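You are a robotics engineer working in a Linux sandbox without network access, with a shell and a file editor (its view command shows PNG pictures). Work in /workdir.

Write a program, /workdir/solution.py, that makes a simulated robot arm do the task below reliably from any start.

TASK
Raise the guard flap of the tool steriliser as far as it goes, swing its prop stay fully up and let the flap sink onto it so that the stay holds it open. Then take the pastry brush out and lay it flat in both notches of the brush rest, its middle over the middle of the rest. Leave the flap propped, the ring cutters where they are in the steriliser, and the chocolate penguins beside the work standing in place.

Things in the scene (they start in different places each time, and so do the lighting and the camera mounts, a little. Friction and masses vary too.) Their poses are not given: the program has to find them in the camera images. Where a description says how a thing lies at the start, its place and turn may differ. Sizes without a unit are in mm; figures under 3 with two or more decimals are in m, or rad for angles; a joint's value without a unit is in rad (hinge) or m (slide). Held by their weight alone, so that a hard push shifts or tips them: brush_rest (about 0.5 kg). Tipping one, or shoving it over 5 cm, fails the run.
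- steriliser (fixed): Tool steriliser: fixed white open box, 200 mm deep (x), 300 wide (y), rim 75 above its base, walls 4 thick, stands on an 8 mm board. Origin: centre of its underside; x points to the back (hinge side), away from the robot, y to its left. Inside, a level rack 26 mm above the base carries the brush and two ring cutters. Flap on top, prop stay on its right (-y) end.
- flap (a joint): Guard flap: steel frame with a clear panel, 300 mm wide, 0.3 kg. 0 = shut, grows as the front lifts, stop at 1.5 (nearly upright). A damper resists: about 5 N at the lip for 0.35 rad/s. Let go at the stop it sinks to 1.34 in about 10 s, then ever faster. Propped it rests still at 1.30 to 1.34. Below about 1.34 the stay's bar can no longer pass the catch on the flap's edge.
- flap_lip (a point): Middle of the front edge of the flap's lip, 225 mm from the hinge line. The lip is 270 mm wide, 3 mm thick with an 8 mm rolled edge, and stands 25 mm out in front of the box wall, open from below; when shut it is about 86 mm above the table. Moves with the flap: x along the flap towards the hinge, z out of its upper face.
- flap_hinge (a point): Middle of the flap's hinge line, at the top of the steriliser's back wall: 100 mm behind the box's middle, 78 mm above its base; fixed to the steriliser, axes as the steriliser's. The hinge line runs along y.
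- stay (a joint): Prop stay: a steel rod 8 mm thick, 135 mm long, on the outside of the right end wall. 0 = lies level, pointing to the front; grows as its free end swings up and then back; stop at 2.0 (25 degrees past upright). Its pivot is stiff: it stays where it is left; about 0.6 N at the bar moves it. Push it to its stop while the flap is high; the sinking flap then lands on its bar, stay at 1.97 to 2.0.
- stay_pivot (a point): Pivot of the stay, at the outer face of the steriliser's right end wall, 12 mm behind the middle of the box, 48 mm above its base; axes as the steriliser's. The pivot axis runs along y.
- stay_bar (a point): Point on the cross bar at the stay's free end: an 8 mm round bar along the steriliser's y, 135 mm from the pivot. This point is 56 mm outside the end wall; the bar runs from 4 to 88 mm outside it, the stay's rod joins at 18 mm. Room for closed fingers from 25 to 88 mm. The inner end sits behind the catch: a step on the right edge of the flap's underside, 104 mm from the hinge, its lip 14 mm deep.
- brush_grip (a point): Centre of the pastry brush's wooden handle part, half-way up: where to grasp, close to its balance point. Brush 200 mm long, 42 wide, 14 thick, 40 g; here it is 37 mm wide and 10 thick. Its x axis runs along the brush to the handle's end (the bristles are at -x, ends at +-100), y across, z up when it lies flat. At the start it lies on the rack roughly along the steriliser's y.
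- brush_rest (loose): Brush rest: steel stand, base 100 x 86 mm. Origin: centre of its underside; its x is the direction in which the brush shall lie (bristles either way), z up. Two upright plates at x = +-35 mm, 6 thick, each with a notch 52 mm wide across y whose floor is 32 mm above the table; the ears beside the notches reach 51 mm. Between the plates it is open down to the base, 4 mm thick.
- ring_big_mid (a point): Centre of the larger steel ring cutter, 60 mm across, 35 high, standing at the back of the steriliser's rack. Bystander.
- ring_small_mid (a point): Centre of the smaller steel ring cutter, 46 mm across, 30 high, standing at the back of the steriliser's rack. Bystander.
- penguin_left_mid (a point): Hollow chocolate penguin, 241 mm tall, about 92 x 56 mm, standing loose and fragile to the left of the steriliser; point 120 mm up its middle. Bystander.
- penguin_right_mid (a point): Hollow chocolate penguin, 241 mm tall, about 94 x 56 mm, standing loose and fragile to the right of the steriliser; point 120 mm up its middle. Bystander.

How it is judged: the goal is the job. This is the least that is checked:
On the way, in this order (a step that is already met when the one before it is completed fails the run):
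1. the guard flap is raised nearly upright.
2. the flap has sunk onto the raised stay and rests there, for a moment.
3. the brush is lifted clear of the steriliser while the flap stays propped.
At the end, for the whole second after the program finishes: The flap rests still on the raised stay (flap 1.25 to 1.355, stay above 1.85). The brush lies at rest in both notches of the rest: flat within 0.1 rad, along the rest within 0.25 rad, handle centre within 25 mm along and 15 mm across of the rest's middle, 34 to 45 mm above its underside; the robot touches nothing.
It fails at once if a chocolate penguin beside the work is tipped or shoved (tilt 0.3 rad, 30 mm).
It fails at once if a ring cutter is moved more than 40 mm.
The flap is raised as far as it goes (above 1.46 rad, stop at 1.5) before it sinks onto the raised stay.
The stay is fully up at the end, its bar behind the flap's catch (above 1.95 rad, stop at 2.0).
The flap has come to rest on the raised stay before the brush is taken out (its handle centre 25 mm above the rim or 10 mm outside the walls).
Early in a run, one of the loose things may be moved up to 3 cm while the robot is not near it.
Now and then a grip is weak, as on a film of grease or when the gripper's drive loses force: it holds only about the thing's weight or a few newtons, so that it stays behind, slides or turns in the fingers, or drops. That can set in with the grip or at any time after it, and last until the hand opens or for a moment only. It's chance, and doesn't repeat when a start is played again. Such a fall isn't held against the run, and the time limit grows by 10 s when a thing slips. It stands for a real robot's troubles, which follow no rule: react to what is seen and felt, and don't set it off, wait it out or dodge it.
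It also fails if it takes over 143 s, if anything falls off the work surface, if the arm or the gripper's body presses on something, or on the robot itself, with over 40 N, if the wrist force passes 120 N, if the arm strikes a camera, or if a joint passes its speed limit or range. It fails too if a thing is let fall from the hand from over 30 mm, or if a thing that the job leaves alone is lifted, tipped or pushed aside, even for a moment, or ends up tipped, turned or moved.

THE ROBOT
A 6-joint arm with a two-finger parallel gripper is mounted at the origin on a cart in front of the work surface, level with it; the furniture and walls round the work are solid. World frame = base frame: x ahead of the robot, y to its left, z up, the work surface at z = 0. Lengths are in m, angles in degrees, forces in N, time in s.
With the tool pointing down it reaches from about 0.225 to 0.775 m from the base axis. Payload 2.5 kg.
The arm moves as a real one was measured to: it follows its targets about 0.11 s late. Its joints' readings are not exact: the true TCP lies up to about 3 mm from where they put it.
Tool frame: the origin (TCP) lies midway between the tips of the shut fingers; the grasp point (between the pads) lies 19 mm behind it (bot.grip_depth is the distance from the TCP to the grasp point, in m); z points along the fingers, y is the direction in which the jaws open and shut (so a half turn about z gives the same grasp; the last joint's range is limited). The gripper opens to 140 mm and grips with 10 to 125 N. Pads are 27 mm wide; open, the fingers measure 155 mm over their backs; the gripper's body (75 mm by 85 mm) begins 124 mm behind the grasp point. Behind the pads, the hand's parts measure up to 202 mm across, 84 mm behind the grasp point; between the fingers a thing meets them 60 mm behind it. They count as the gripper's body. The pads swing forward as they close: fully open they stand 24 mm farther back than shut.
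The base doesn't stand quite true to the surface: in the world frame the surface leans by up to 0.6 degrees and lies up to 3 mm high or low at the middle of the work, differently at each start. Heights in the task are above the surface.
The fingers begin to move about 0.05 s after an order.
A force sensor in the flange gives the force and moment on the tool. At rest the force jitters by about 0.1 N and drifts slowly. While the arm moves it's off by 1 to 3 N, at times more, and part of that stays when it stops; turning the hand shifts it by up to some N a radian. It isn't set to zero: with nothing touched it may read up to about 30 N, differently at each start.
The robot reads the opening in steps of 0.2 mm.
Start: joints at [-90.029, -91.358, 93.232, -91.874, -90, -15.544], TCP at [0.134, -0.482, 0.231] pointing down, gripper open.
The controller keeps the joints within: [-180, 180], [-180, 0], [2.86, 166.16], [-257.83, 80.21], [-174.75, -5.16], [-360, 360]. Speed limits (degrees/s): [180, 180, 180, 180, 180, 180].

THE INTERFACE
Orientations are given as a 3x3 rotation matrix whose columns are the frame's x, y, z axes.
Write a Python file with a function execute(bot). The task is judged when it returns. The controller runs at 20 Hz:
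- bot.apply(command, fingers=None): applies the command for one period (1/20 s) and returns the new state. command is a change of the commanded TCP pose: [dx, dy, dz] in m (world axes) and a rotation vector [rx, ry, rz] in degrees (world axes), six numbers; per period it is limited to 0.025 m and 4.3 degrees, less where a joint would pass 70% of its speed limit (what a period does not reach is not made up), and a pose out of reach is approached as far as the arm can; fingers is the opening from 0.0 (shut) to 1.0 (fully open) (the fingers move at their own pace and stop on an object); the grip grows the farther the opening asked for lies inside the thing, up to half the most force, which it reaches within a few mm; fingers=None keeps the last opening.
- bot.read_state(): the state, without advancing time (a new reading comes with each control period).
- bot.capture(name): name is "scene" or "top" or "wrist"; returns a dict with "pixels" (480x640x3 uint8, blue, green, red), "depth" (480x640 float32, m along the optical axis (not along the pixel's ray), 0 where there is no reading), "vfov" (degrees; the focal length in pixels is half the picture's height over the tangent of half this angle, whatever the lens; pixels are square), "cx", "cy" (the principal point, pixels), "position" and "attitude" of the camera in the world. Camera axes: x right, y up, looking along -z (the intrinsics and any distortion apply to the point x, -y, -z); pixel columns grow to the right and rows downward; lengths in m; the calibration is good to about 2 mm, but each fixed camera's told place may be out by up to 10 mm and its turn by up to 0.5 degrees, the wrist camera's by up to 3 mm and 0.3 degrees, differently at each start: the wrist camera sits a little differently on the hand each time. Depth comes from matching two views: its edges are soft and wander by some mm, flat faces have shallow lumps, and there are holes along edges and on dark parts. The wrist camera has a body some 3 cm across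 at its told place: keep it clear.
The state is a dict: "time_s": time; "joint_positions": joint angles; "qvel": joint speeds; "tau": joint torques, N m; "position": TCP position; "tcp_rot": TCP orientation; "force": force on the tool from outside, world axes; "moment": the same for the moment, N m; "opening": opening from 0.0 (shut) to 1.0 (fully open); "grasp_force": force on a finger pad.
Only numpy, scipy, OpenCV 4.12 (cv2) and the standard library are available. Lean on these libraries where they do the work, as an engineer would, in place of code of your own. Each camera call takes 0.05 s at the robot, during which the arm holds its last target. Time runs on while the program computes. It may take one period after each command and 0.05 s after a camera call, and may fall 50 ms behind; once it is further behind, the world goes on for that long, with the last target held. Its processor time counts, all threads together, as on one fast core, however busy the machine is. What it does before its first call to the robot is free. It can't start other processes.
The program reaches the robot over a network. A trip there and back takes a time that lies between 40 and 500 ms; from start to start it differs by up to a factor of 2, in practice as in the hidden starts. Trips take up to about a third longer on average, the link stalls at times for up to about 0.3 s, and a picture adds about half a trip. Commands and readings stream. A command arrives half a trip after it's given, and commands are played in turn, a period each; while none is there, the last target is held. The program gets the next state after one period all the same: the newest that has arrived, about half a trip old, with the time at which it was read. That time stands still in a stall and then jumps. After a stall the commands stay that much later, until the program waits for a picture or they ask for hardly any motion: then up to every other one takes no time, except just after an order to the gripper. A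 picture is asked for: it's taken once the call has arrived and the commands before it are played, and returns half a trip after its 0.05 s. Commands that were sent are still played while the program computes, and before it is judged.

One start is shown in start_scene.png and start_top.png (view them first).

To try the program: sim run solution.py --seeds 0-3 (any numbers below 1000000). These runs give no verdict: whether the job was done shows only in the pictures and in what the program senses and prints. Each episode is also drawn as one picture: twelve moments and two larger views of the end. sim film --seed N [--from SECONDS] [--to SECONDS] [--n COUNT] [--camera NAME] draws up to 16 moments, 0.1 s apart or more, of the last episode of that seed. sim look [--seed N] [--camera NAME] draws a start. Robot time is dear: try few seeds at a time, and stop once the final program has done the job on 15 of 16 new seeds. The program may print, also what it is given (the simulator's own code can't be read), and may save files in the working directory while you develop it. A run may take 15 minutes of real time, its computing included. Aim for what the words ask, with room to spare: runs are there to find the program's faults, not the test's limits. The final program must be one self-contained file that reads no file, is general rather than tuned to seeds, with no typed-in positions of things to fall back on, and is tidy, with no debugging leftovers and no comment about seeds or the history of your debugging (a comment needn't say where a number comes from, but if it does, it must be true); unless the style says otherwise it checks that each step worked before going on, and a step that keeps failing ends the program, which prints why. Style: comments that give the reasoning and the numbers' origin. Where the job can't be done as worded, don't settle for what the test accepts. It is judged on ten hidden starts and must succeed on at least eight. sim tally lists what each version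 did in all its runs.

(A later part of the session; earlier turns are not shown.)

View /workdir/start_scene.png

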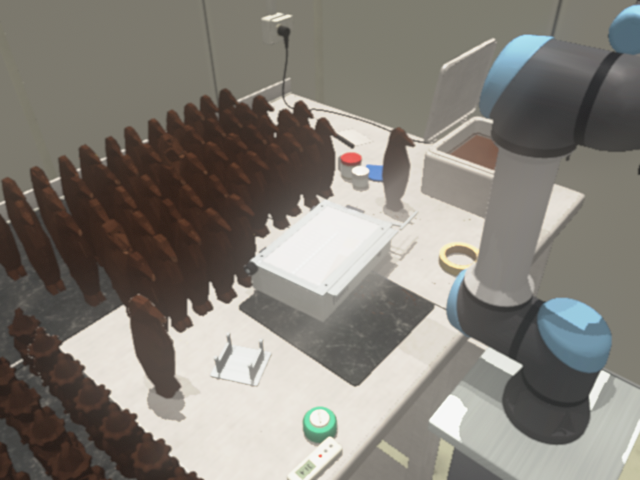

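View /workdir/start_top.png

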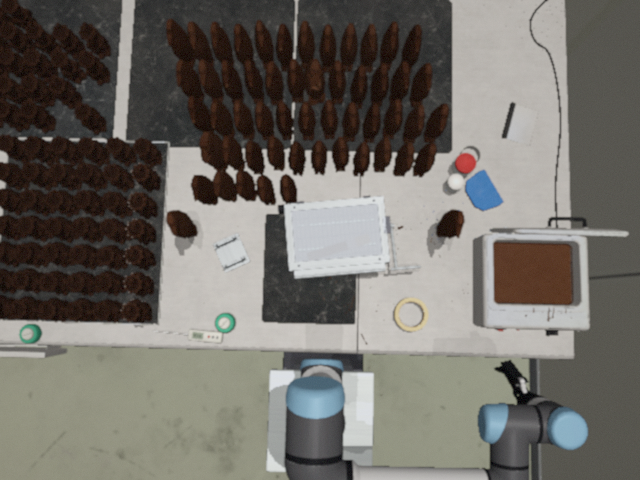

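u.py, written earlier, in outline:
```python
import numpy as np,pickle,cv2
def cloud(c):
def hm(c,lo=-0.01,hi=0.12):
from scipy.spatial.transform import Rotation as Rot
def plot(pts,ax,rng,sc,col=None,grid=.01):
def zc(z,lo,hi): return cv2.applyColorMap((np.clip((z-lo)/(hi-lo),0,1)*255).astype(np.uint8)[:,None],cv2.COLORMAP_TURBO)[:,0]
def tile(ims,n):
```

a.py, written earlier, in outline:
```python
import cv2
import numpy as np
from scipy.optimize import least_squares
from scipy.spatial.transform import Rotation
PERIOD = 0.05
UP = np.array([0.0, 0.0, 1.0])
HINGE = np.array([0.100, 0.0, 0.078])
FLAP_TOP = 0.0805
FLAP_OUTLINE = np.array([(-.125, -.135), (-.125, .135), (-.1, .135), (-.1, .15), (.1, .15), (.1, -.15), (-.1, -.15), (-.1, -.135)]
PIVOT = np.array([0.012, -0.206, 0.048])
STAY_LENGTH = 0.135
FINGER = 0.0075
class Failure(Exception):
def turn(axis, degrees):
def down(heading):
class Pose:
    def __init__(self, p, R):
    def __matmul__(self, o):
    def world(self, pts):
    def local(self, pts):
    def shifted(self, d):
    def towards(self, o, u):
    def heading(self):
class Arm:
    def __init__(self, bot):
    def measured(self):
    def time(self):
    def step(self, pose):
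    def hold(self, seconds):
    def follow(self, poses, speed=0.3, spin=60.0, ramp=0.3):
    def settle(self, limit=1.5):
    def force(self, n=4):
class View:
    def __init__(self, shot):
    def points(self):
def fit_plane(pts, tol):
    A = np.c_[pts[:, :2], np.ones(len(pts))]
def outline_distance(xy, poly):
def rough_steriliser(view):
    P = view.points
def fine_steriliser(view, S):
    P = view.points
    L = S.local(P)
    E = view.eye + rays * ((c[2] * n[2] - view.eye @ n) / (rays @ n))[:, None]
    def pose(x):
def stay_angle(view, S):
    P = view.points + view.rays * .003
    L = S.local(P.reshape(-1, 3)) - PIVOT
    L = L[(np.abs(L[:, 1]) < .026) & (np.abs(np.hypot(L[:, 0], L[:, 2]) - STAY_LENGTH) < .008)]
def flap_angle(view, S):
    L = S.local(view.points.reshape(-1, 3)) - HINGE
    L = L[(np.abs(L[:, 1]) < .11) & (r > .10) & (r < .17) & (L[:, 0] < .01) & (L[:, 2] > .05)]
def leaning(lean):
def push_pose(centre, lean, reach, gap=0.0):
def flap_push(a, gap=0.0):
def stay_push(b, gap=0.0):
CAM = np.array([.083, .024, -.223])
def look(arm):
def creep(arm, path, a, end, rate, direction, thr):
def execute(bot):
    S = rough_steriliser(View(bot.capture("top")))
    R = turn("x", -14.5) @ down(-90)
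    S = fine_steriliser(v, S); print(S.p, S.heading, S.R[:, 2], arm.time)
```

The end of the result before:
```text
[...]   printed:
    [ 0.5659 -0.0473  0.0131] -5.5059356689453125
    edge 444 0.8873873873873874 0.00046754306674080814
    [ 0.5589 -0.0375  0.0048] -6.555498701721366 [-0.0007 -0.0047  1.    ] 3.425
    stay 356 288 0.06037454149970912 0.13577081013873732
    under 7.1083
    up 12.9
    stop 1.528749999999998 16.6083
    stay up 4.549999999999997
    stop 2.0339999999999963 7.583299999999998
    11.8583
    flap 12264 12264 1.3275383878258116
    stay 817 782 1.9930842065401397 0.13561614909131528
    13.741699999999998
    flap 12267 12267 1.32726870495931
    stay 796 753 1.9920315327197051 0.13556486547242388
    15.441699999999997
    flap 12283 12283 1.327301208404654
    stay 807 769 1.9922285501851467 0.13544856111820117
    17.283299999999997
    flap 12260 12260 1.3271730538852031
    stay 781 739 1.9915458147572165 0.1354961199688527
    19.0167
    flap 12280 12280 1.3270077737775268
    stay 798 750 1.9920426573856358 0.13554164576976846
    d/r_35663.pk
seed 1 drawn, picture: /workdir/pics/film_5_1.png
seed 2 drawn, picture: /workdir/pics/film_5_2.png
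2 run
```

```bash
cd /workdir; cat >> u.py <<'E'
def trace(f,t0=0,t1=999,W=1800):
    L,_=pickle.load(open(f,'rb'))
    t=np.array([l[2]['time_s'] for l in L]);F=np.array([l[2]['force'] for l in L]);F=F-F[np.searchsorted(t,t0)]
    t1=min(t1,t[-1]);im=np.full((400,W,3),255,np.uint8)
    for g in range(-40,41,10): cv2.line(im,(0,200-g*5),(W,200-g*5),(200,)*3)
    for g in range(int(t0),int(t1)+1):
        x=int((g-t0)/(t1-t0)*W);cv2.line(im,(x,0),(x,400),(225,)*3);cv2.putText(im,str(g),(x,395),0,.35,0)
    for k,c in enumerate(((0,0,255),(0,160,0),(255,0,0))): cv2.polylines(im,[np.c_[(t-t0)/(t1-t0)*W,200-5*F[:,k]].astype(np.int32)],0,c)
    cv2.polylines(im,[np.c_[(t-t0)/(t1-t0)*W,[400-l[2]['grasp_force']*3 for l in L]].astype(np.int32)],0,(0,0,0))
    return im
E
python3 -c "
from u import *
cv2.imwrite('m.png',np.vstack([trace('d/r_38383.pk',5,28),trace('d/r_35663.pk',5,28)]))
for f,w in (('d/r_38383.pk',((14.3,16),(20,21.3))),('d/r_35663.pk',((15.8,17.5),(24.2,25.8)))):
 L,S=pickle.load(open(f,'rb'))
 p=L[0][2]['position']+np.cumsum([l[0][:3] for l in L],0)
 for a,b in w:
  print()
  for i,l in enumerate(L):
   if a<l[2]['time_s']<b and i%2: print(l[2]['time_s'],p[i],l[2]['position'],l[2]['force'])
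ims=[]
for f in ('d/r_38383.pk','d/r_35663.pk'):
 L,S=pickle.load(open(f,'rb'))
 for i in (1,6,7,10): ims+=[S[i]['pixels'],hm(S[i],0.02,.09)]
cv2.imwrite('n.png',tile(ims,4))
"
```

View /workdir/m.png

View /workdir/n.png

```text

14.3083 [ 0.6563 -0.0002  0.2724] [ 0.6541 -0.0005  0.2719] [-3.0824 -9.4796 -3.9045]
14.375 [ 0.6568 -0.0001  0.2725] [ 0.6544 -0.0005  0.272 ] [-3.6038 -9.5672 -3.9957]
14.5 [ 0.6573 -0.0001  0.2725] [ 0.655  -0.0004  0.2721] [-3.7804 -9.3472 -4.5714]
14.6167 [ 0.6577 -0.      0.2726] [ 0.6556 -0.0003  0.2722] [-3.437  -9.4133 -4.4589]
14.7 [0.6582 0.     0.2727] [ 0.656  -0.0003  0.2722] [-2.8858 -9.4426 -4.0812]
14.8083 [0.6587 0.0001 0.2728] [ 0.6565 -0.0002  0.2723] [-3.7626 -9.9034 -4.2659]
14.9 [0.6592 0.0002 0.2728] [ 0.6568 -0.0002  0.2724] [-9.5874 -9.4395 -1.858 ]
15.0083 [0.6592 0.0002 0.2728] [ 0.6571 -0.0001  0.2724] [-15.7099 -10.5148   0.5049]
15.1167 [0.6592 0.0002 0.2728] [ 0.6574 -0.0001  0.2725] [-22.387  -10.6921   2.827 ]
15.2083 [0.6592 0.0002 0.2728] [ 0.6577 -0.0001  0.2725] [-27.5971 -11.2064   4.5991]
15.275 [0.6592 0.0002 0.2728] [ 0.6578 -0.0001  0.2726] [-31.8609 -10.8255   5.7254]
15.3667 [0.6592 0.0002 0.2728] [ 0.658  -0.0001  0.2726] [-34.9925 -11.5059   7.3687]
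15.4333 [0.6592 0.0002 0.2728] [ 0.658  -0.      0.2726] [-35.3168 -11.3118   7.484 ]
15.5667 [0.6587 0.0001 0.2728] [ 0.658  -0.      0.2726] [-35.4882 -11.1238   6.8969]
15.6333 [0.658  0.     0.2728] [ 0.658  -0.      0.2726] [-35.4068 -11.1944   6.7897]
15.8 [ 0.6573 -0.0001  0.2728] [ 0.658  -0.      0.2726] [-35.2755 -11.1385   6.8571]
15.9 [ 0.6546 -0.0014  0.2729] [ 0.658  -0.      0.2726] [-35.1671 -11.119    7.0991]

20.0333 [ 0.6513 -0.1684  0.162 ] [ 0.6498 -0.1686  0.1625] [  0.1254 -10.1245  -4.1452]
20.175 [ 0.6518 -0.1684  0.1618] [ 0.6498 -0.1686  0.1625] [-0.1899 -9.8881 -4.1815]
20.3083 [ 0.6523 -0.1683  0.1616] [ 0.6502 -0.1686  0.1624] [ 0.0365 -9.9598 -4.7557]
20.4083 [ 0.6528 -0.1682  0.1614] [ 0.6507 -0.1685  0.1622] [ 0.2856 -9.6978 -4.6714]
20.5083 [ 0.6533 -0.1682  0.1612] [ 0.6511 -0.1685  0.162 ] [ 0.5757 -9.8175 -4.6286]
20.5917 [ 0.6538 -0.1681  0.161 ] [ 0.6515 -0.1684  0.1618] [  0.4931 -10.3304  -4.0411]
20.675 [ 0.6543 -0.168   0.1608] [ 0.6519 -0.1684  0.1617] [  0.4916 -10.4132  -3.9694]
20.8083 [ 0.6548 -0.168   0.1606] [ 0.6526 -0.1683  0.1614] [  0.1327 -10.6474  -3.7162]
20.8917 [ 0.6553 -0.1679  0.1603] [ 0.653  -0.1682  0.1612] [ -0.0658 -10.3822  -4.4604]
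20.9667 [ 0.6558 -0.1678  0.1601] [ 0.6534 -0.1682  0.1611] [  0.4138 -10.0023  -4.1573]
21.1083 [ 0.6563 -0.1678  0.1599] [ 0.6541 -0.1681  0.1608] [  0.1735 -10.4697  -4.3068]
21.2 [ 0.6568 -0.1677  0.1597] [ 0.6545 -0.168   0.1606] [ -0.619  -10.0691  -3.2997]

15.8083 [ 0.6323 -0.0875  0.2702] [ 0.6294 -0.0872  0.2696] [ -2.5582  -3.5063 -13.3351]
15.9083 [ 0.6328 -0.0876  0.2702] [ 0.6299 -0.0872  0.2697] [ -2.6893  -3.1196 -12.7221]
16.0083 [ 0.6333 -0.0876  0.2703] [ 0.6304 -0.0873  0.2698] [ -2.8356  -3.6986 -12.3403]
16.1083 [ 0.6338 -0.0877  0.2704] [ 0.6309 -0.0873  0.2698] [ -3.2553  -3.6985 -12.268 ]
16.1917 [ 0.6342 -0.0877  0.2705] [ 0.6313 -0.0874  0.2699] [ -2.3301  -3.4204 -12.4341]
16.2917 [ 0.6347 -0.0878  0.2705] [ 0.6317 -0.0874  0.27  ] [ -2.2741  -3.9352 -12.8968]
16.3917 [ 0.6352 -0.0878  0.2706] [ 0.6322 -0.0875  0.27  ] [ -2.4219  -4.2632 -12.8426]
16.4 [ 0.6357 -0.0879  0.2706] [ 0.6323 -0.0875  0.2701] [ -2.0792  -3.8666 -13.2252]
16.5 [ 0.6361 -0.0879  0.2707] [ 0.6327 -0.0875  0.2701] [ -1.69    -3.9933 -13.1006]
16.6583 [ 0.6364 -0.088   0.2707] [ 0.6333 -0.0876  0.2702] [-10.3135  -2.3402  -9.8291]
16.775 [ 0.6364 -0.088   0.2707] [ 0.6336 -0.0877  0.2703] [-17.6545  -1.8699  -7.6599]
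16.7917 [ 0.6364 -0.088   0.2707] [ 0.6337 -0.0877  0.2703] [-18.422   -1.8852  -7.2314]
16.9917 [ 0.6364 -0.088   0.2707] [ 0.6342 -0.0877  0.2704] [-30.9498  -0.1395  -2.4459]
17.0917 [ 0.6364 -0.088   0.2707] [ 0.6345 -0.0878  0.2704] [-37.4432   0.905   -0.2847]
17.1667 [ 0.6364 -0.088   0.2707] [ 0.6347 -0.0878  0.2705] [-42.0418   1.7034   1.205 ]
17.25 [ 0.6362 -0.0879  0.2707] [ 0.6348 -0.0878  0.2705] [-44.8727   2.1681   2.0872]
17.35 [ 0.6356 -0.0879  0.2707] [ 0.6349 -0.0878  0.2705] [-46.1565   2.5941   2.6919]

24.2083 [ 0.5909 -0.2493  0.1549] [ 0.588  -0.2489  0.1562] [ -1.0785  -4.0254 -12.6119]
24.3 [ 0.5914 -0.2493  0.1547] [ 0.5885 -0.249   0.156 ] [ -1.1844  -4.1252 -12.5436]
24.4083 [ 0.5919 -0.2494  0.1545] [ 0.589  -0.2491  0.1557] [ -1.1629  -4.6135 -12.7333]
24.5083 [ 0.5923 -0.2494  0.1542] [ 0.5895 -0.2491  0.1555] [ -1.0209  -4.4972 -13.063 ]
24.5167 [ 0.5928 -0.2495  0.154 ] [ 0.5895 -0.2491  0.1555] [ -1.2759  -4.2693 -12.9099]
24.5917 [ 0.5933 -0.2496  0.1538] [ 0.5899 -0.2492  0.1553] [ -0.8457  -4.5416 -12.5199]
24.8 [ 0.5938 -0.2496  0.1535] [ 0.5909 -0.2493  0.1549] [ -1.2792  -4.5036 -12.9219]
24.8917 [ 0.5943 -0.2497  0.1533] [ 0.5914 -0.2493  0.1547] [ -0.798   -5.1394 -12.8075]
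24.9417 [ 0.5948 -0.2497  0.1531] [ 0.5916 -0.2494  0.1546] [ -0.9336  -4.6624 -12.9391]
25.0167 [ 0.5952 -0.2498  0.1528] [ 0.5919 -0.2494  0.1544] [ -2.3036  -4.4125 -11.6192]
25.1833 [ 0.5957 -0.2498  0.1526] [ 0.5924 -0.2495  0.1542] [-6.5485 -3.1084 -8.3171]
25.2917 [ 0.5957 -0.2498  0.1526] [ 0.5928 -0.2496  0.1541] [-9.8701 -2.3858 -6.3993]
25.375 [ 0.5957 -0.2498  0.1526] [ 0.593  -0.2496  0.154 ] [-12.2769  -1.8937  -4.3248]
25.4417 [ 0.5957 -0.2498  0.1526] [ 0.5932 -0.2497  0.1539] [-14.2184  -1.2638  -2.5241]
25.5583 [ 0.5957 -0.2498  0.1526] [ 0.5935 -0.2498  0.1538] [-17.2842  -1.1839   0.4935]
25.7 [ 0.5957 -0.2498  0.1526] [ 0.5938 -0.2498  0.1536] [-21.2013   0.0015   3.1781]
```

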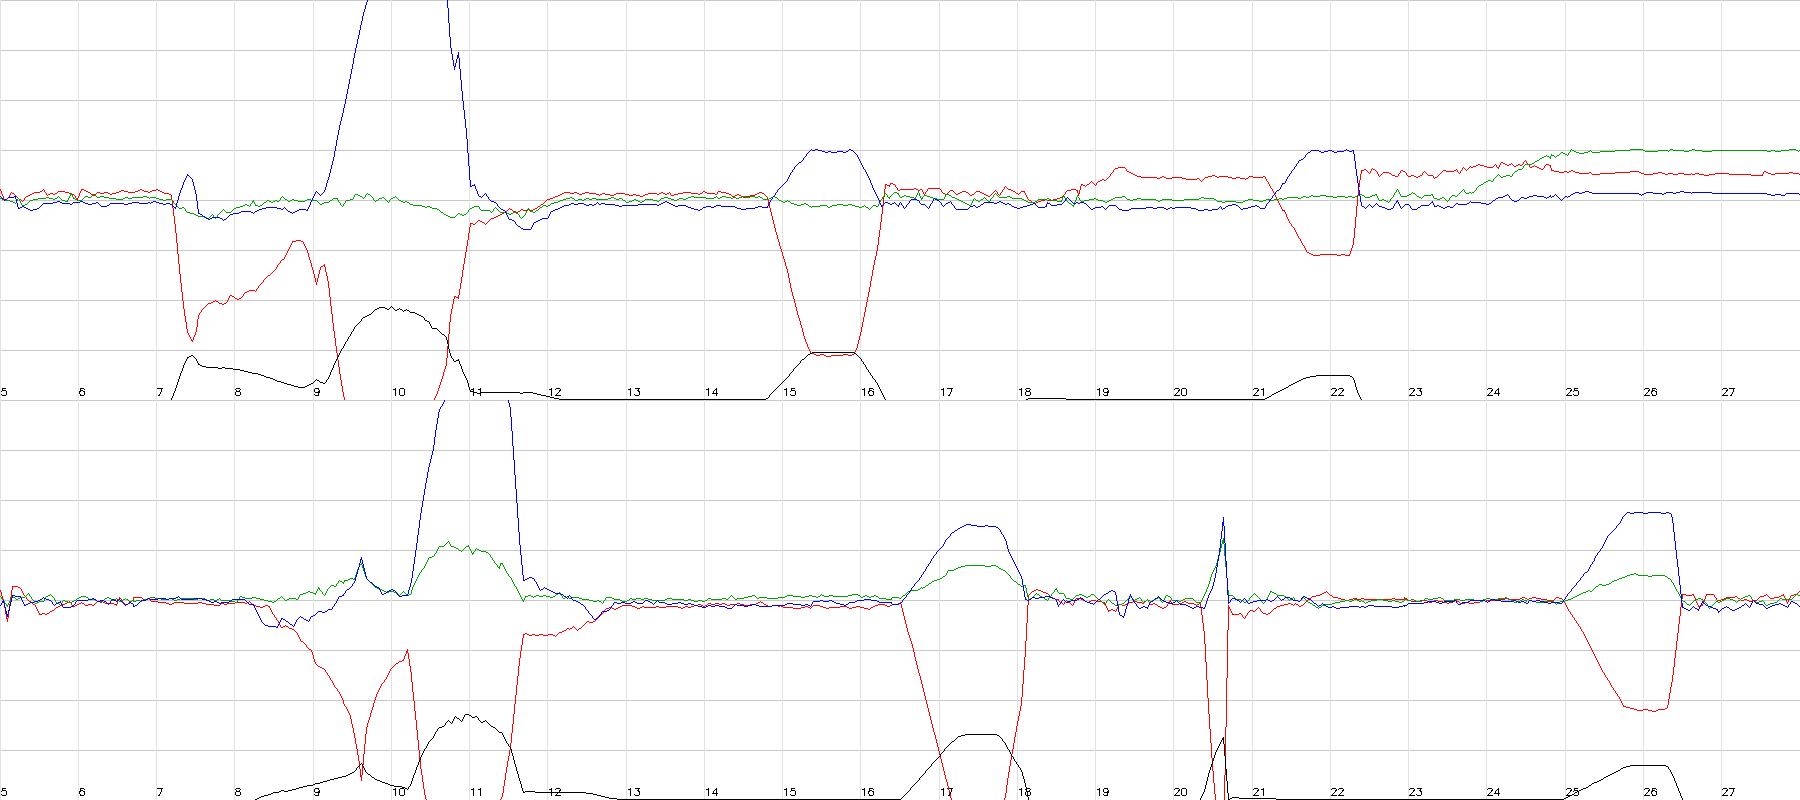

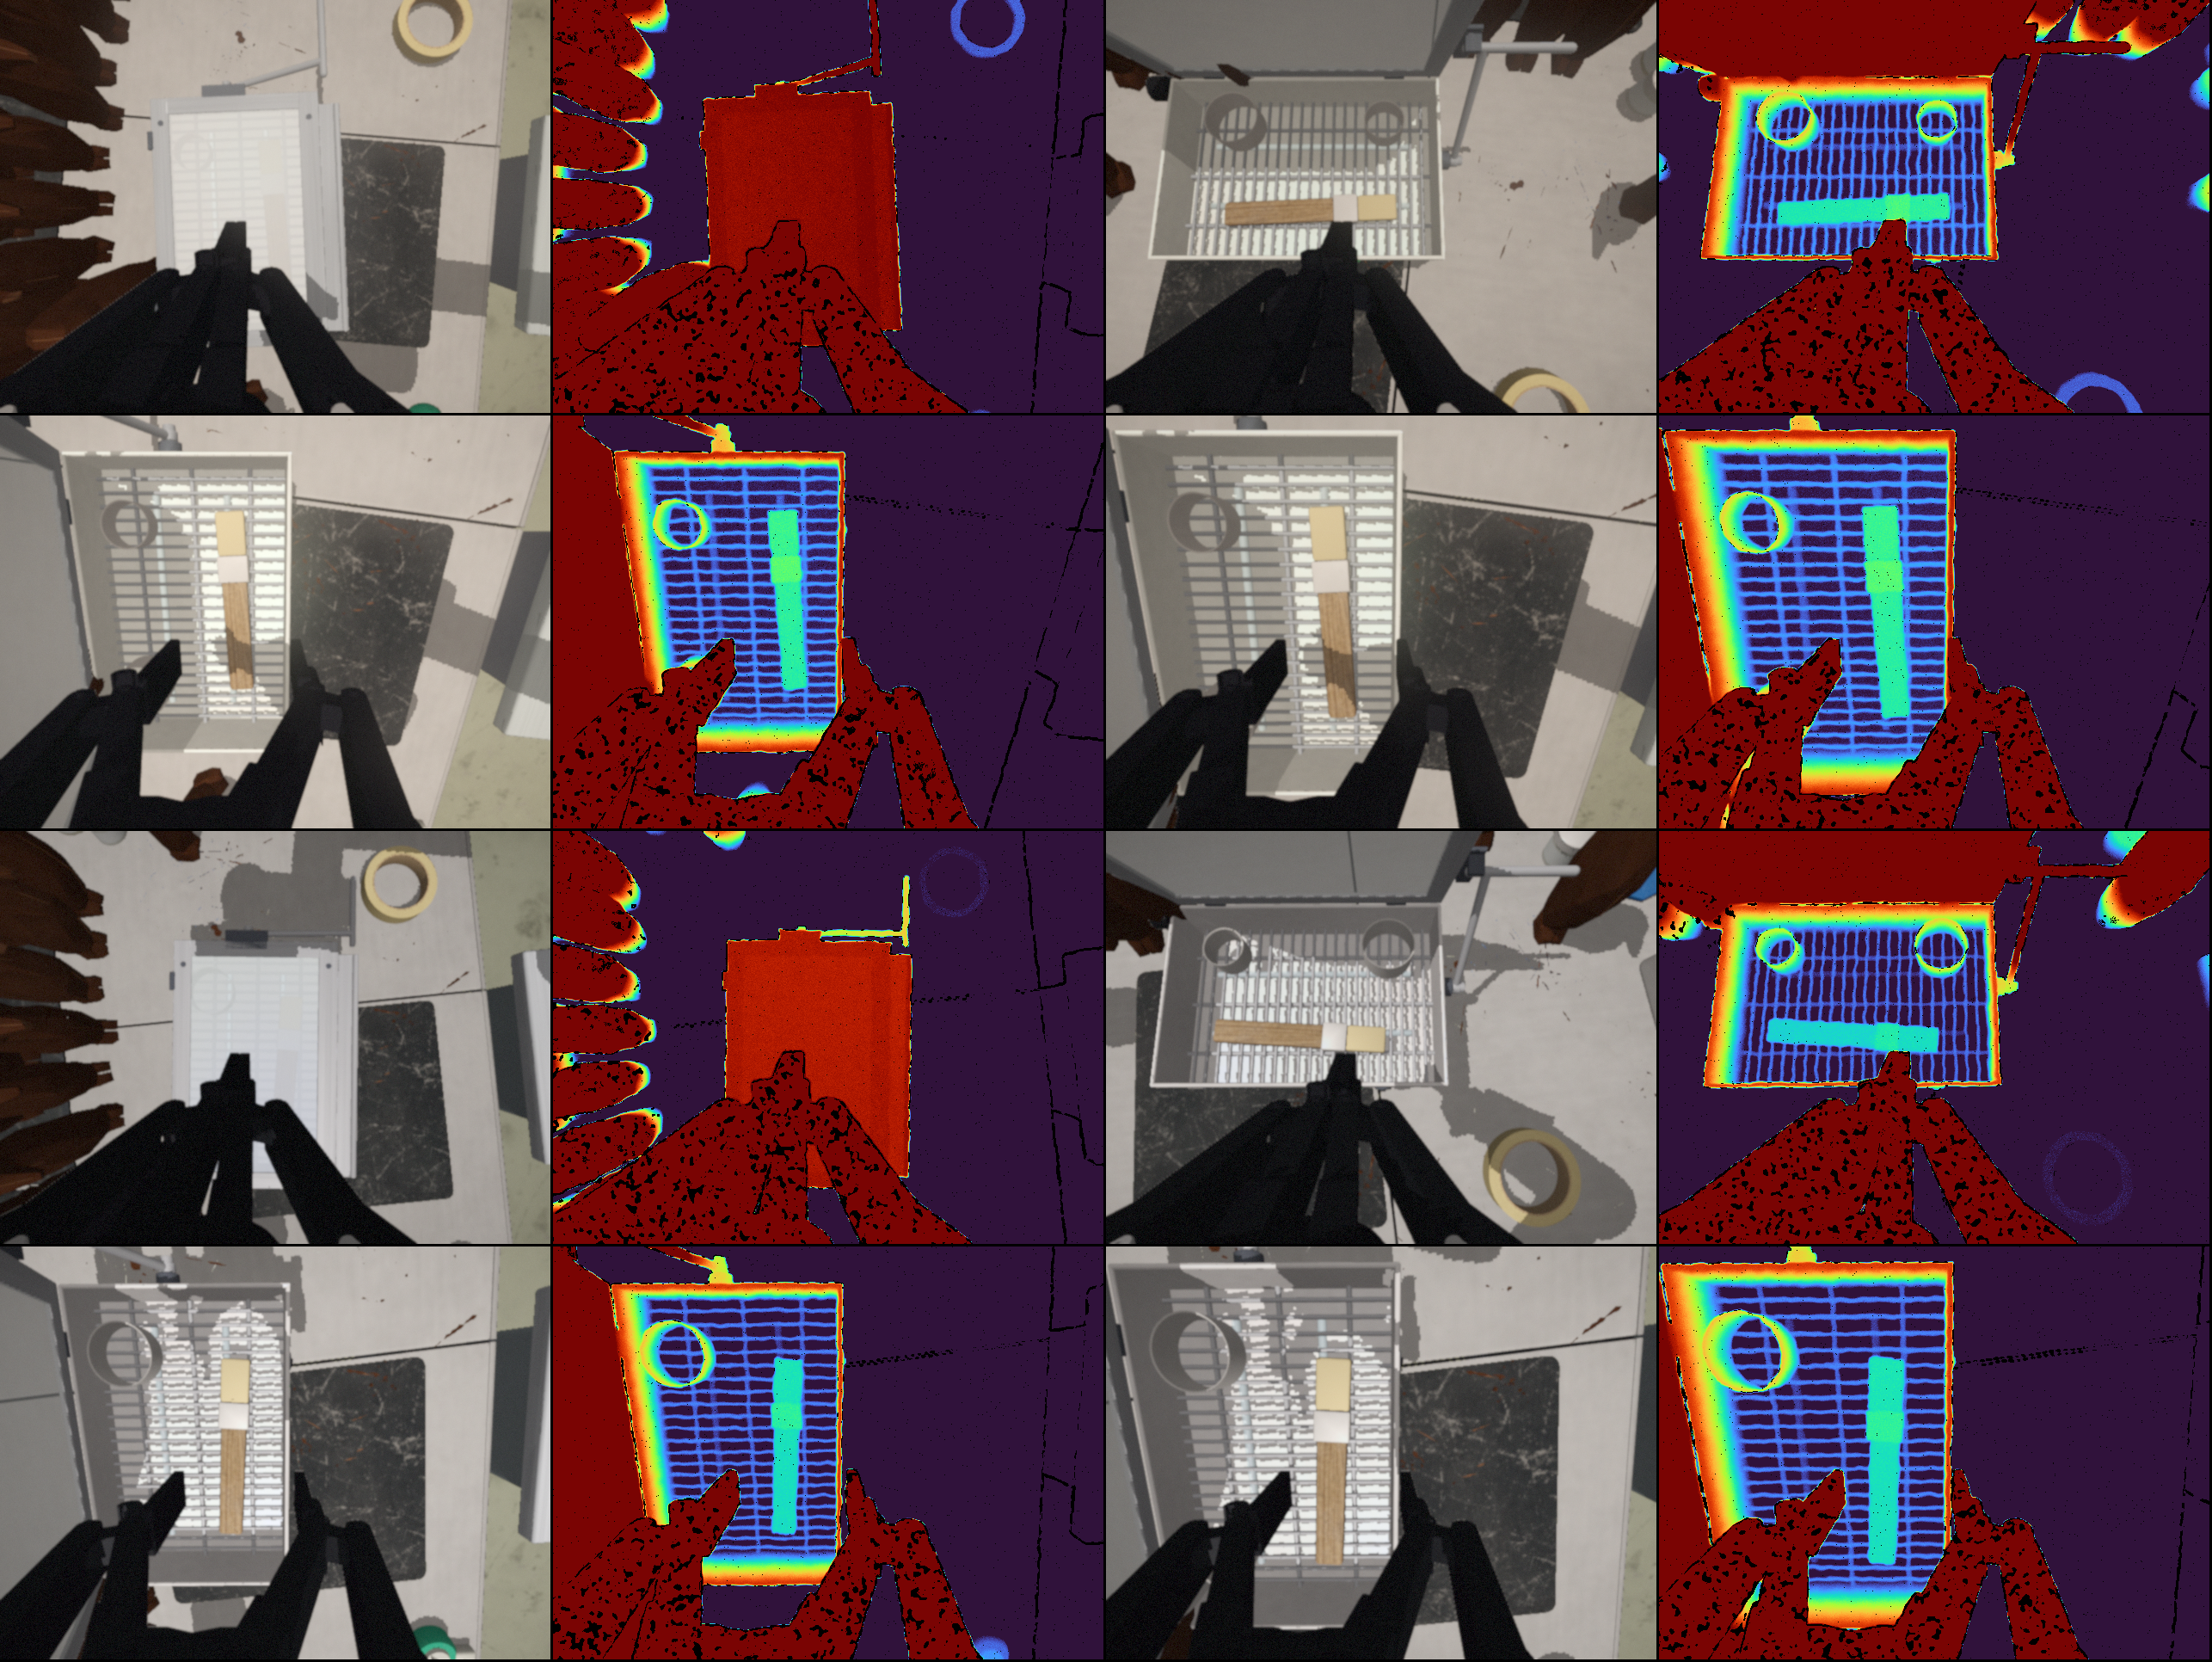

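```bash
cd /workdir; python3 -c "
from u import *
import a
ims=[]
for f in ('d/r_38383.pk','d/r_35663.pk'):
 L,Sh=pickle.load(open(f,'rb'))
 S=a.fine_steriliser(a.View(Sh[1]),a.rough_steriliser(a.View(Sh[0])))
 for i in (1,7,10):
  s=Sh[i]['s'];P=cloud(Sh[i]).reshape(-1,3);P=P[np.isfinite(P[:,0])];Q=(P-s['position'])@s['tcp_rot'];Q=Q[(Q[:,2]<-.01)&(Q[:,2]>-.03)&(Q[:,0]>.007)&(abs(Q[:,1])<.06)]
  print(s['opening'],np.median(Q[:,0]),np.percentile(Q[:,1],[2,25,75,98]),len(Q))
 Q=S.local(cloud(Sh[10]).reshape(-1,3));Q=Q[np.isfinite(Q[:,0])&(Q[:,2]<.085)];Q=Q[np.argsort(Q[:,2])]
 ims+=[plot(Q,(1,0),((-.16,.16),(-.11,.11)),3000,zc(Q[:,2],.02,.05))]
 W=Q[(Q[:,0]>-.08)&(Q[:,0]<-.02)]
 V=S.local(cloud(Sh[1]).reshape(-1,3));V=V[np.isfinite(V[:,0])&(V[:,1]>-.1)&(V[:,1]<-.05)]
 U=S.local(cloud(Sh[7]).reshape(-1,3));U=U[np.isfinite(U[:,0])&(U[:,1]>-.1)&(U[:,1]<-.05)]
 ims+=[np.vstack([plot(W,(1,2),((-.16,.16),(.0,.06)),3000),plot(V,(0,2),((-.16,.16),(.04,.1)),3000),plot(U,(0,2),((-.16,.16),(.0,.2)),3000)])]
 px=Sh[10]['pixels'];hs=cv2.cvtColor(px,cv2.COLOR_BGR2HSV)
cv2.imwrite('m.png',tile(ims,2))
"
```

View /workdir/m.png

```text
edge 440 0.9272727272727272 0.0004100656152486379
0.0 0.011302635372841277 [-0.0082 -0.0043  0.0032  0.0059] 317
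0.5501714285714285 0.011010124593582731 [-0.0473 -0.0405  0.04    0.0442] 292
0.5501714285714285 0.011202102832886439 [-0.0473 -0.0415  0.0397  0.0438] 343
edge 444 0.8873873873873874 0.00046754306674080814
0.0 0.010106253143832549 [-0.0055 -0.0012  0.0064  0.0087] 236
0.5501714285714285 0.009889158522230324 [-0.0449 -0.0404  0.0426  0.0466] 252
0.5501714285714285 0.010063097454971826 [-0.0452 -0.04    0.0424  0.0463] 289
```

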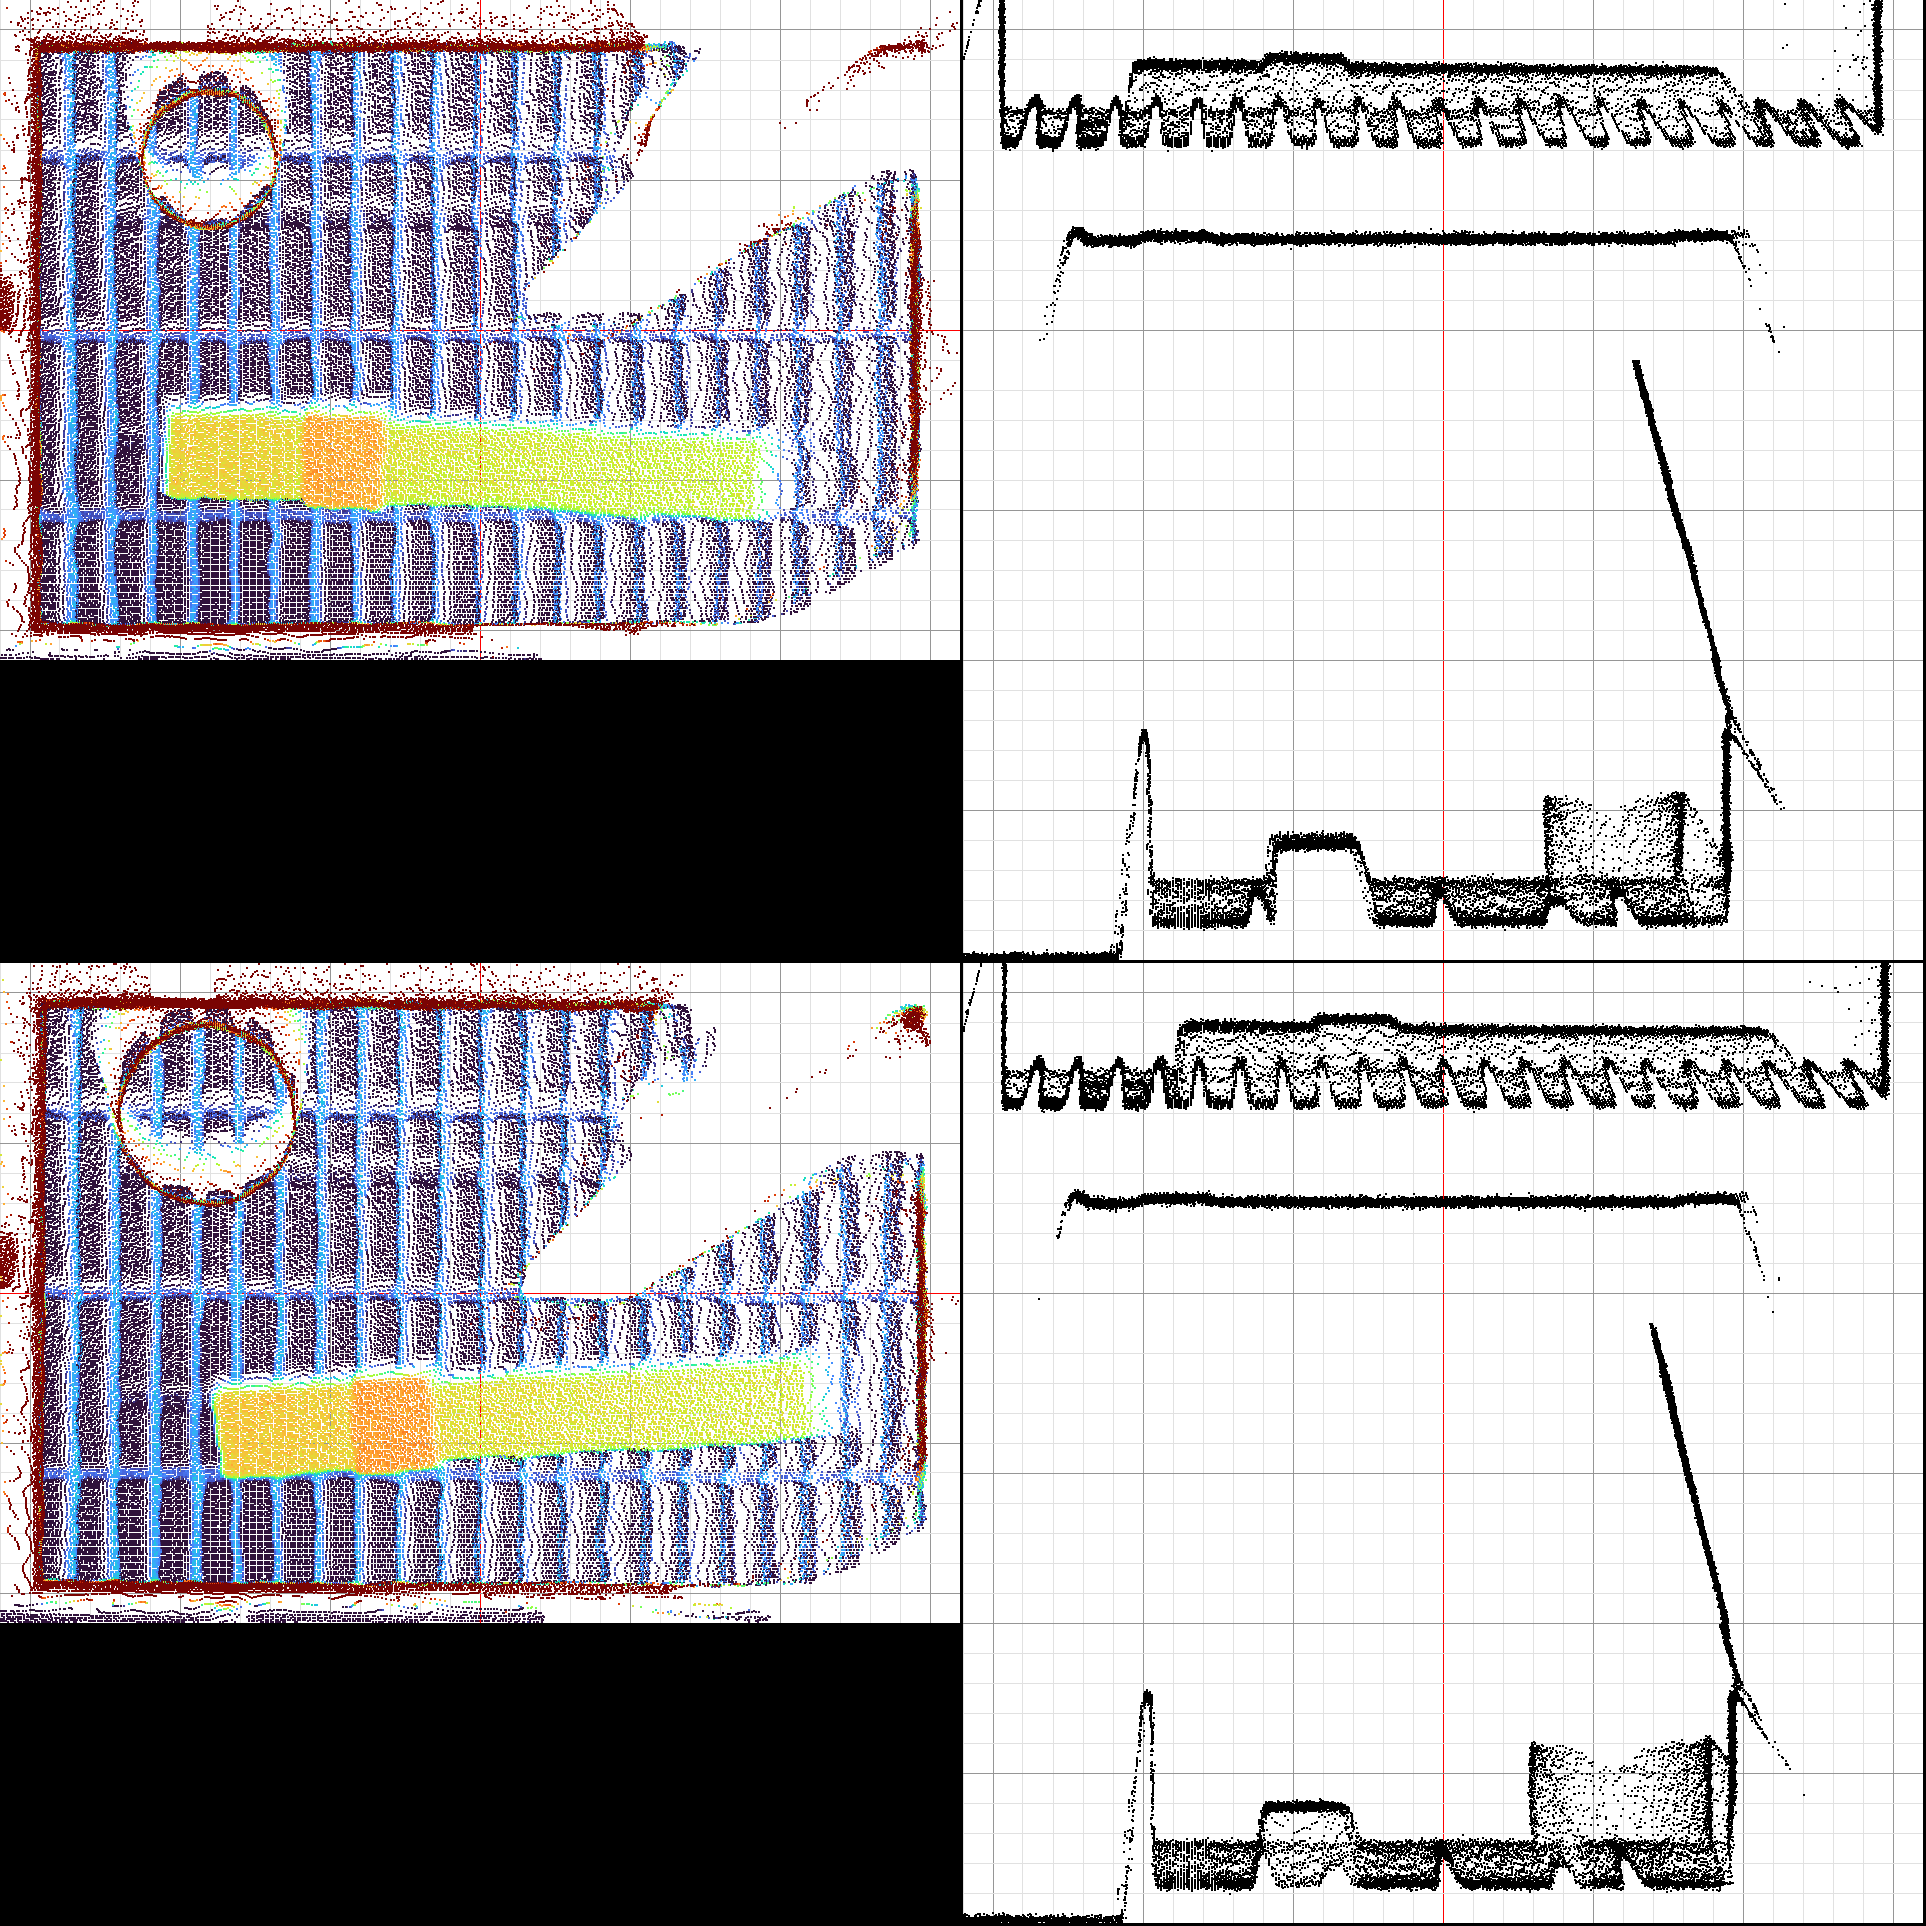

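```bash
cd /workdir; python3 -c "
from u import *
ims=[]
for f in ('d/r_38383.pk','d/r_35663.pk'):
 L,Sh=pickle.load(open(f,'rb'))
 for i in (6,10):
  px=Sh[i]['pixels'].astype(np.float32);px=cv2.GaussianBlur(px,(0,0),1)
  g=px.reshape(-1,3);g=g[g.min(1)>90];w=np.median(g/g.mean(1,keepdims=True),0);print(w)
  hs=cv2.cvtColor(px/w/255,cv2.COLOR_BGR2HSV)
  ims+=[Sh[i]['pixels'],cv2.applyColorMap(np.clip(hs[...,0]*4,0,255).astype(np.uint8),cv2.COLORMAP_TURBO)*(hs[...,1:2]>.15),cv2.applyColorMap(np.clip(hs[...,1]*400,0,255).astype(np.uint8),cv2.COLORMAP_TURBO)]
  m=(hs[...,1]>.22)&(hs[...,2]>.2)&(hs[...,0]>22)&(hs[...,0]<60)
  n,lab,st,ce=cv2.connectedComponentsWithStats(m.astype(np.uint8))
  for k in range(1,n):
   if st[k,4]>400: print(ce[k],st[k,4],np.percentile(hs[lab==k],[5,50,95],axis=0).T.ravel())
cv2.imwrite('m.png',tile(ims,3))
"
```

View /workdir/m.png

```text
[0.9396 1.0021 1.0582]
[200.6532 246.1583] 3134 [32.5062 33.9489 34.9472  0.2676  0.324   0.3551  0.5193  0.5838  0.6085]
[502.5237 451.4589] 2410 [34.8485 46.2826 47.815   0.2455  0.2762  0.3164  0.3235  0.689   0.731 ]
[0.9409 1.0058 1.0551]
[269.2813 277.0481] 4551 [30.071  33.3452 34.6084  0.2569  0.3099  0.3402  0.3886  0.6284  0.6735]
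[0.9717 0.999  1.0297]
[188.1939 235.1838] 3095 [33.0008 34.2927 35.1902  0.262   0.3186  0.3579  0.5775  0.6217  0.6586]
[304.9132 241.3904] 899 [45.6826 46.3128 46.7176  0.2207  0.2259  0.2326  0.7361  0.794   0.8195]
[497.8117 403.4051] 5836 [32.8781 45.0065 47.6219  0.2516  0.3149  0.3331  0.262   0.4712  0.7777]
[0.9722 0.9989 1.0295]
[264.8908 141.2553] 568 [45.6686 46.4234 47.0484  0.2203  0.2226  0.2276  0.7272  0.8065  0.8191]
[260.9374 297.1326] 4374 [33.3216 34.6138 35.5371  0.2656  0.3138  0.3518  0.6093  0.6517  0.684 ]
```

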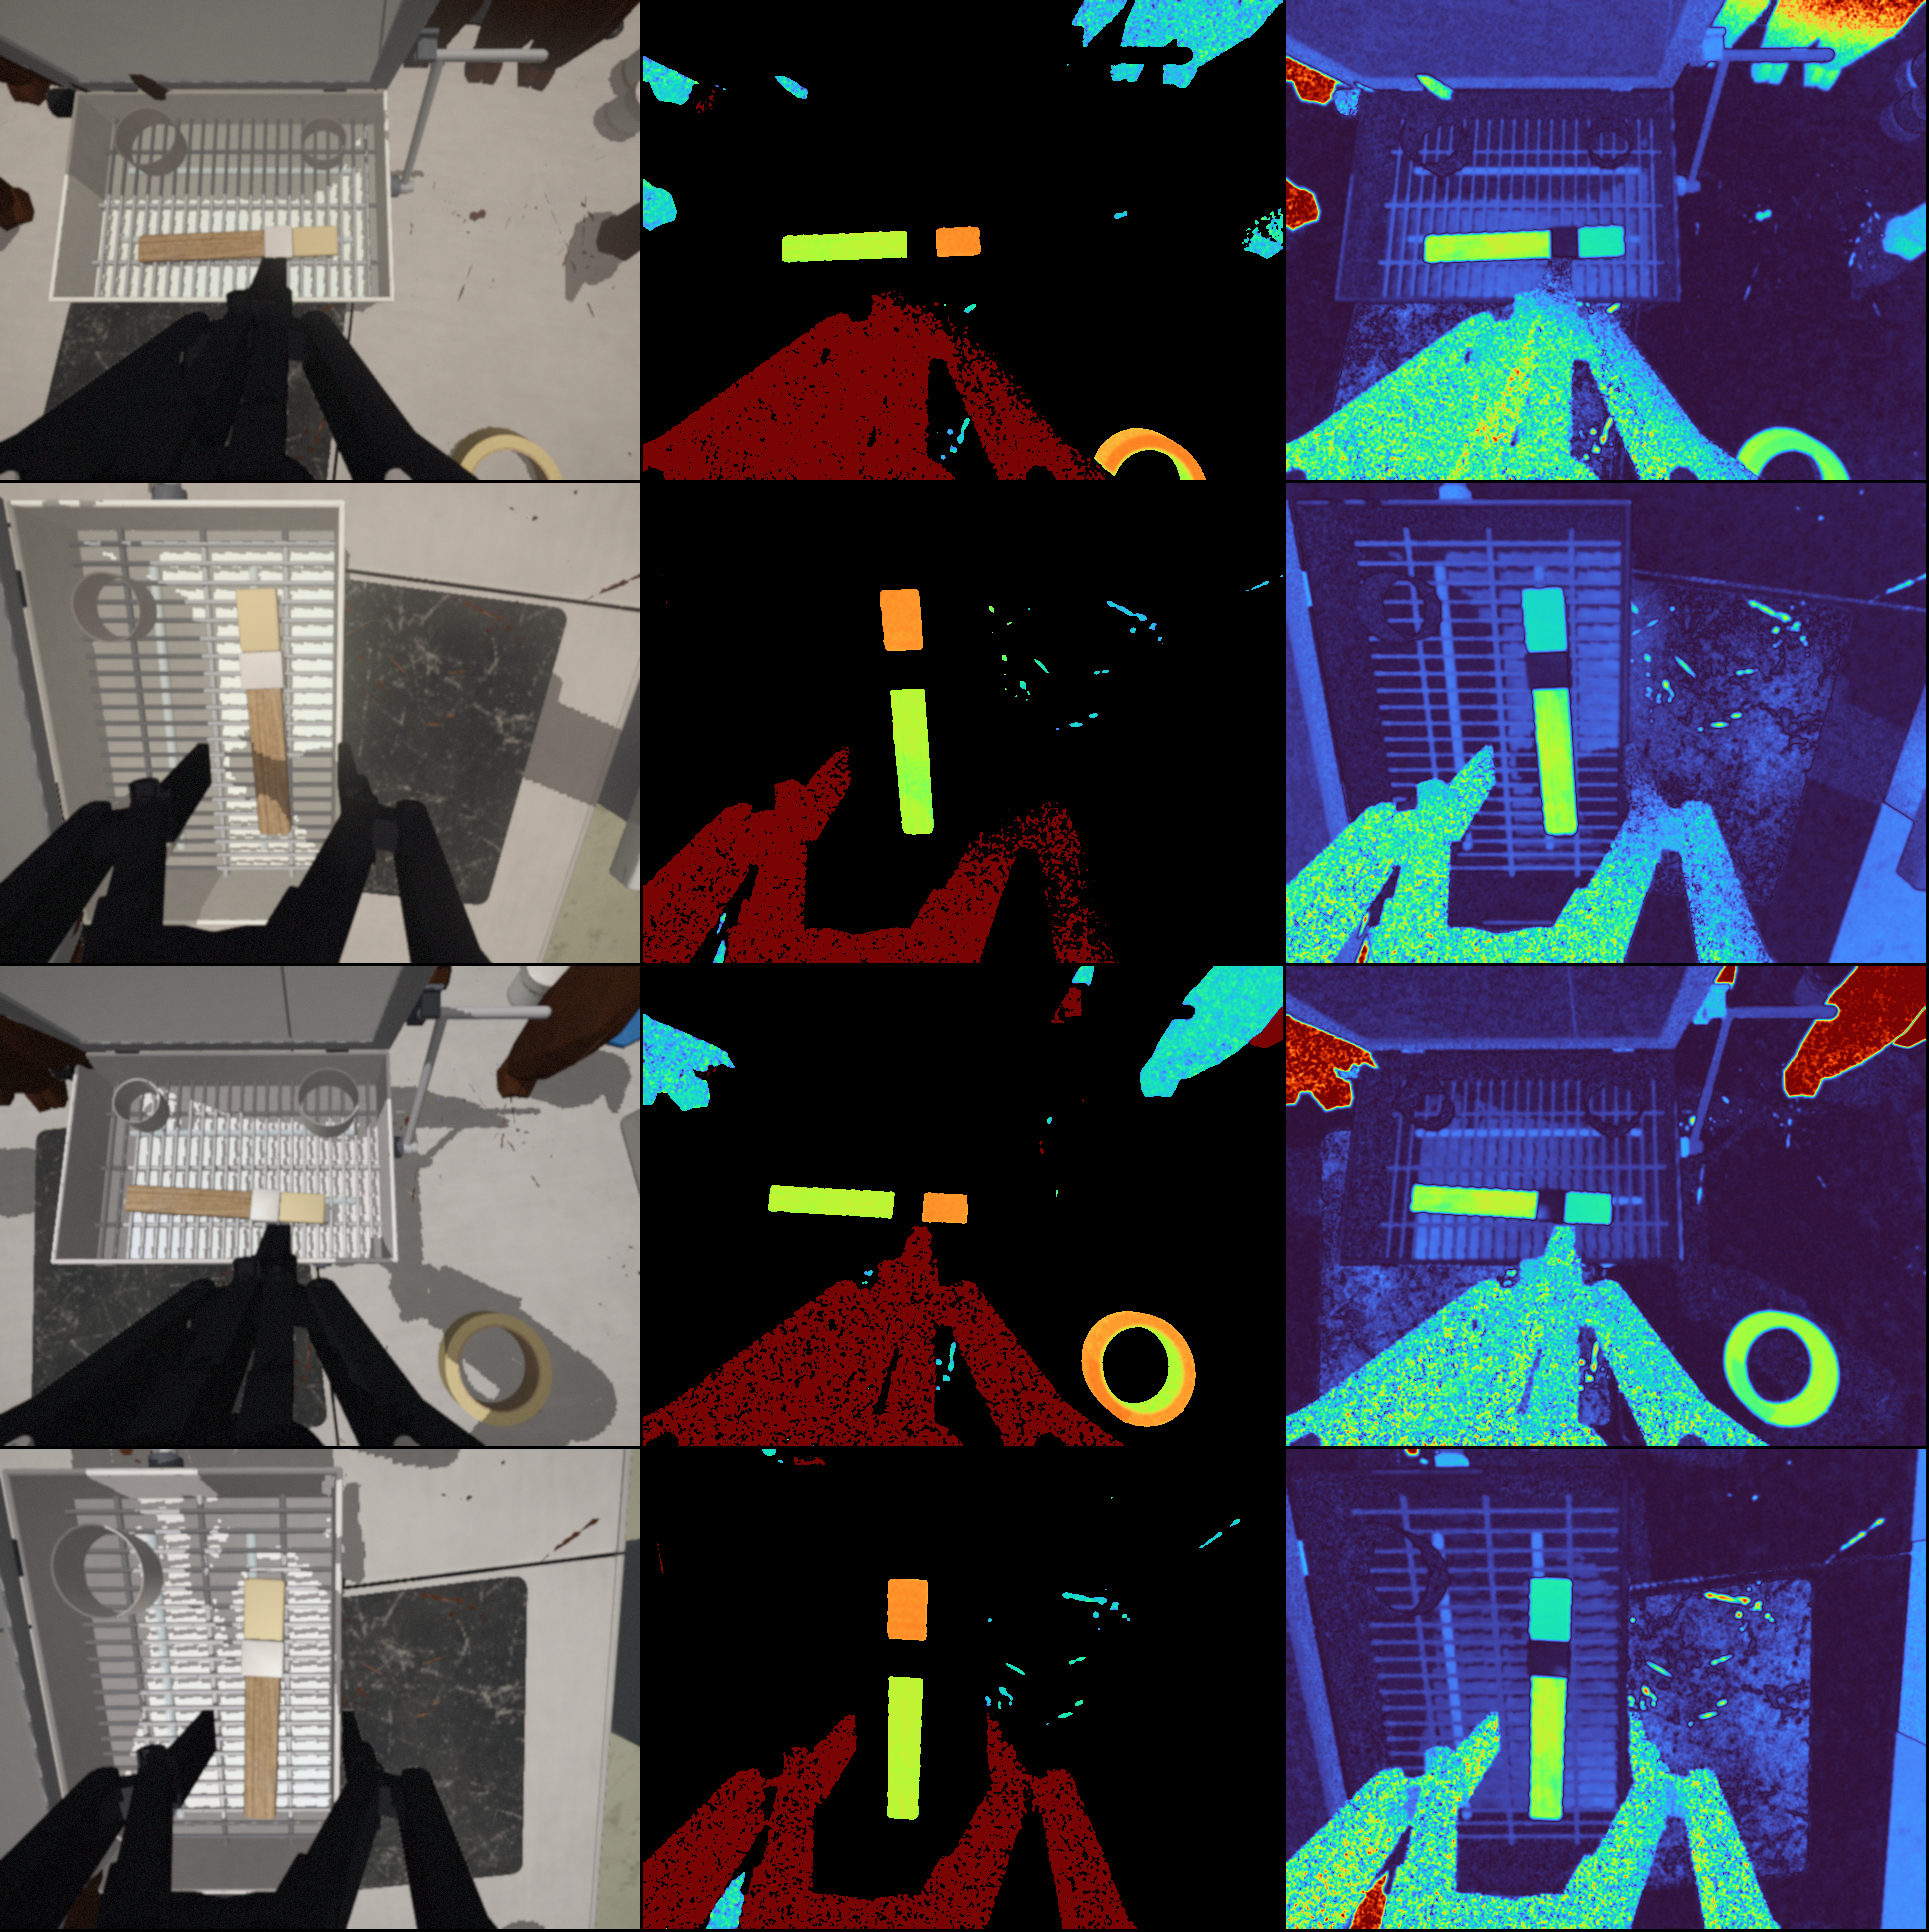

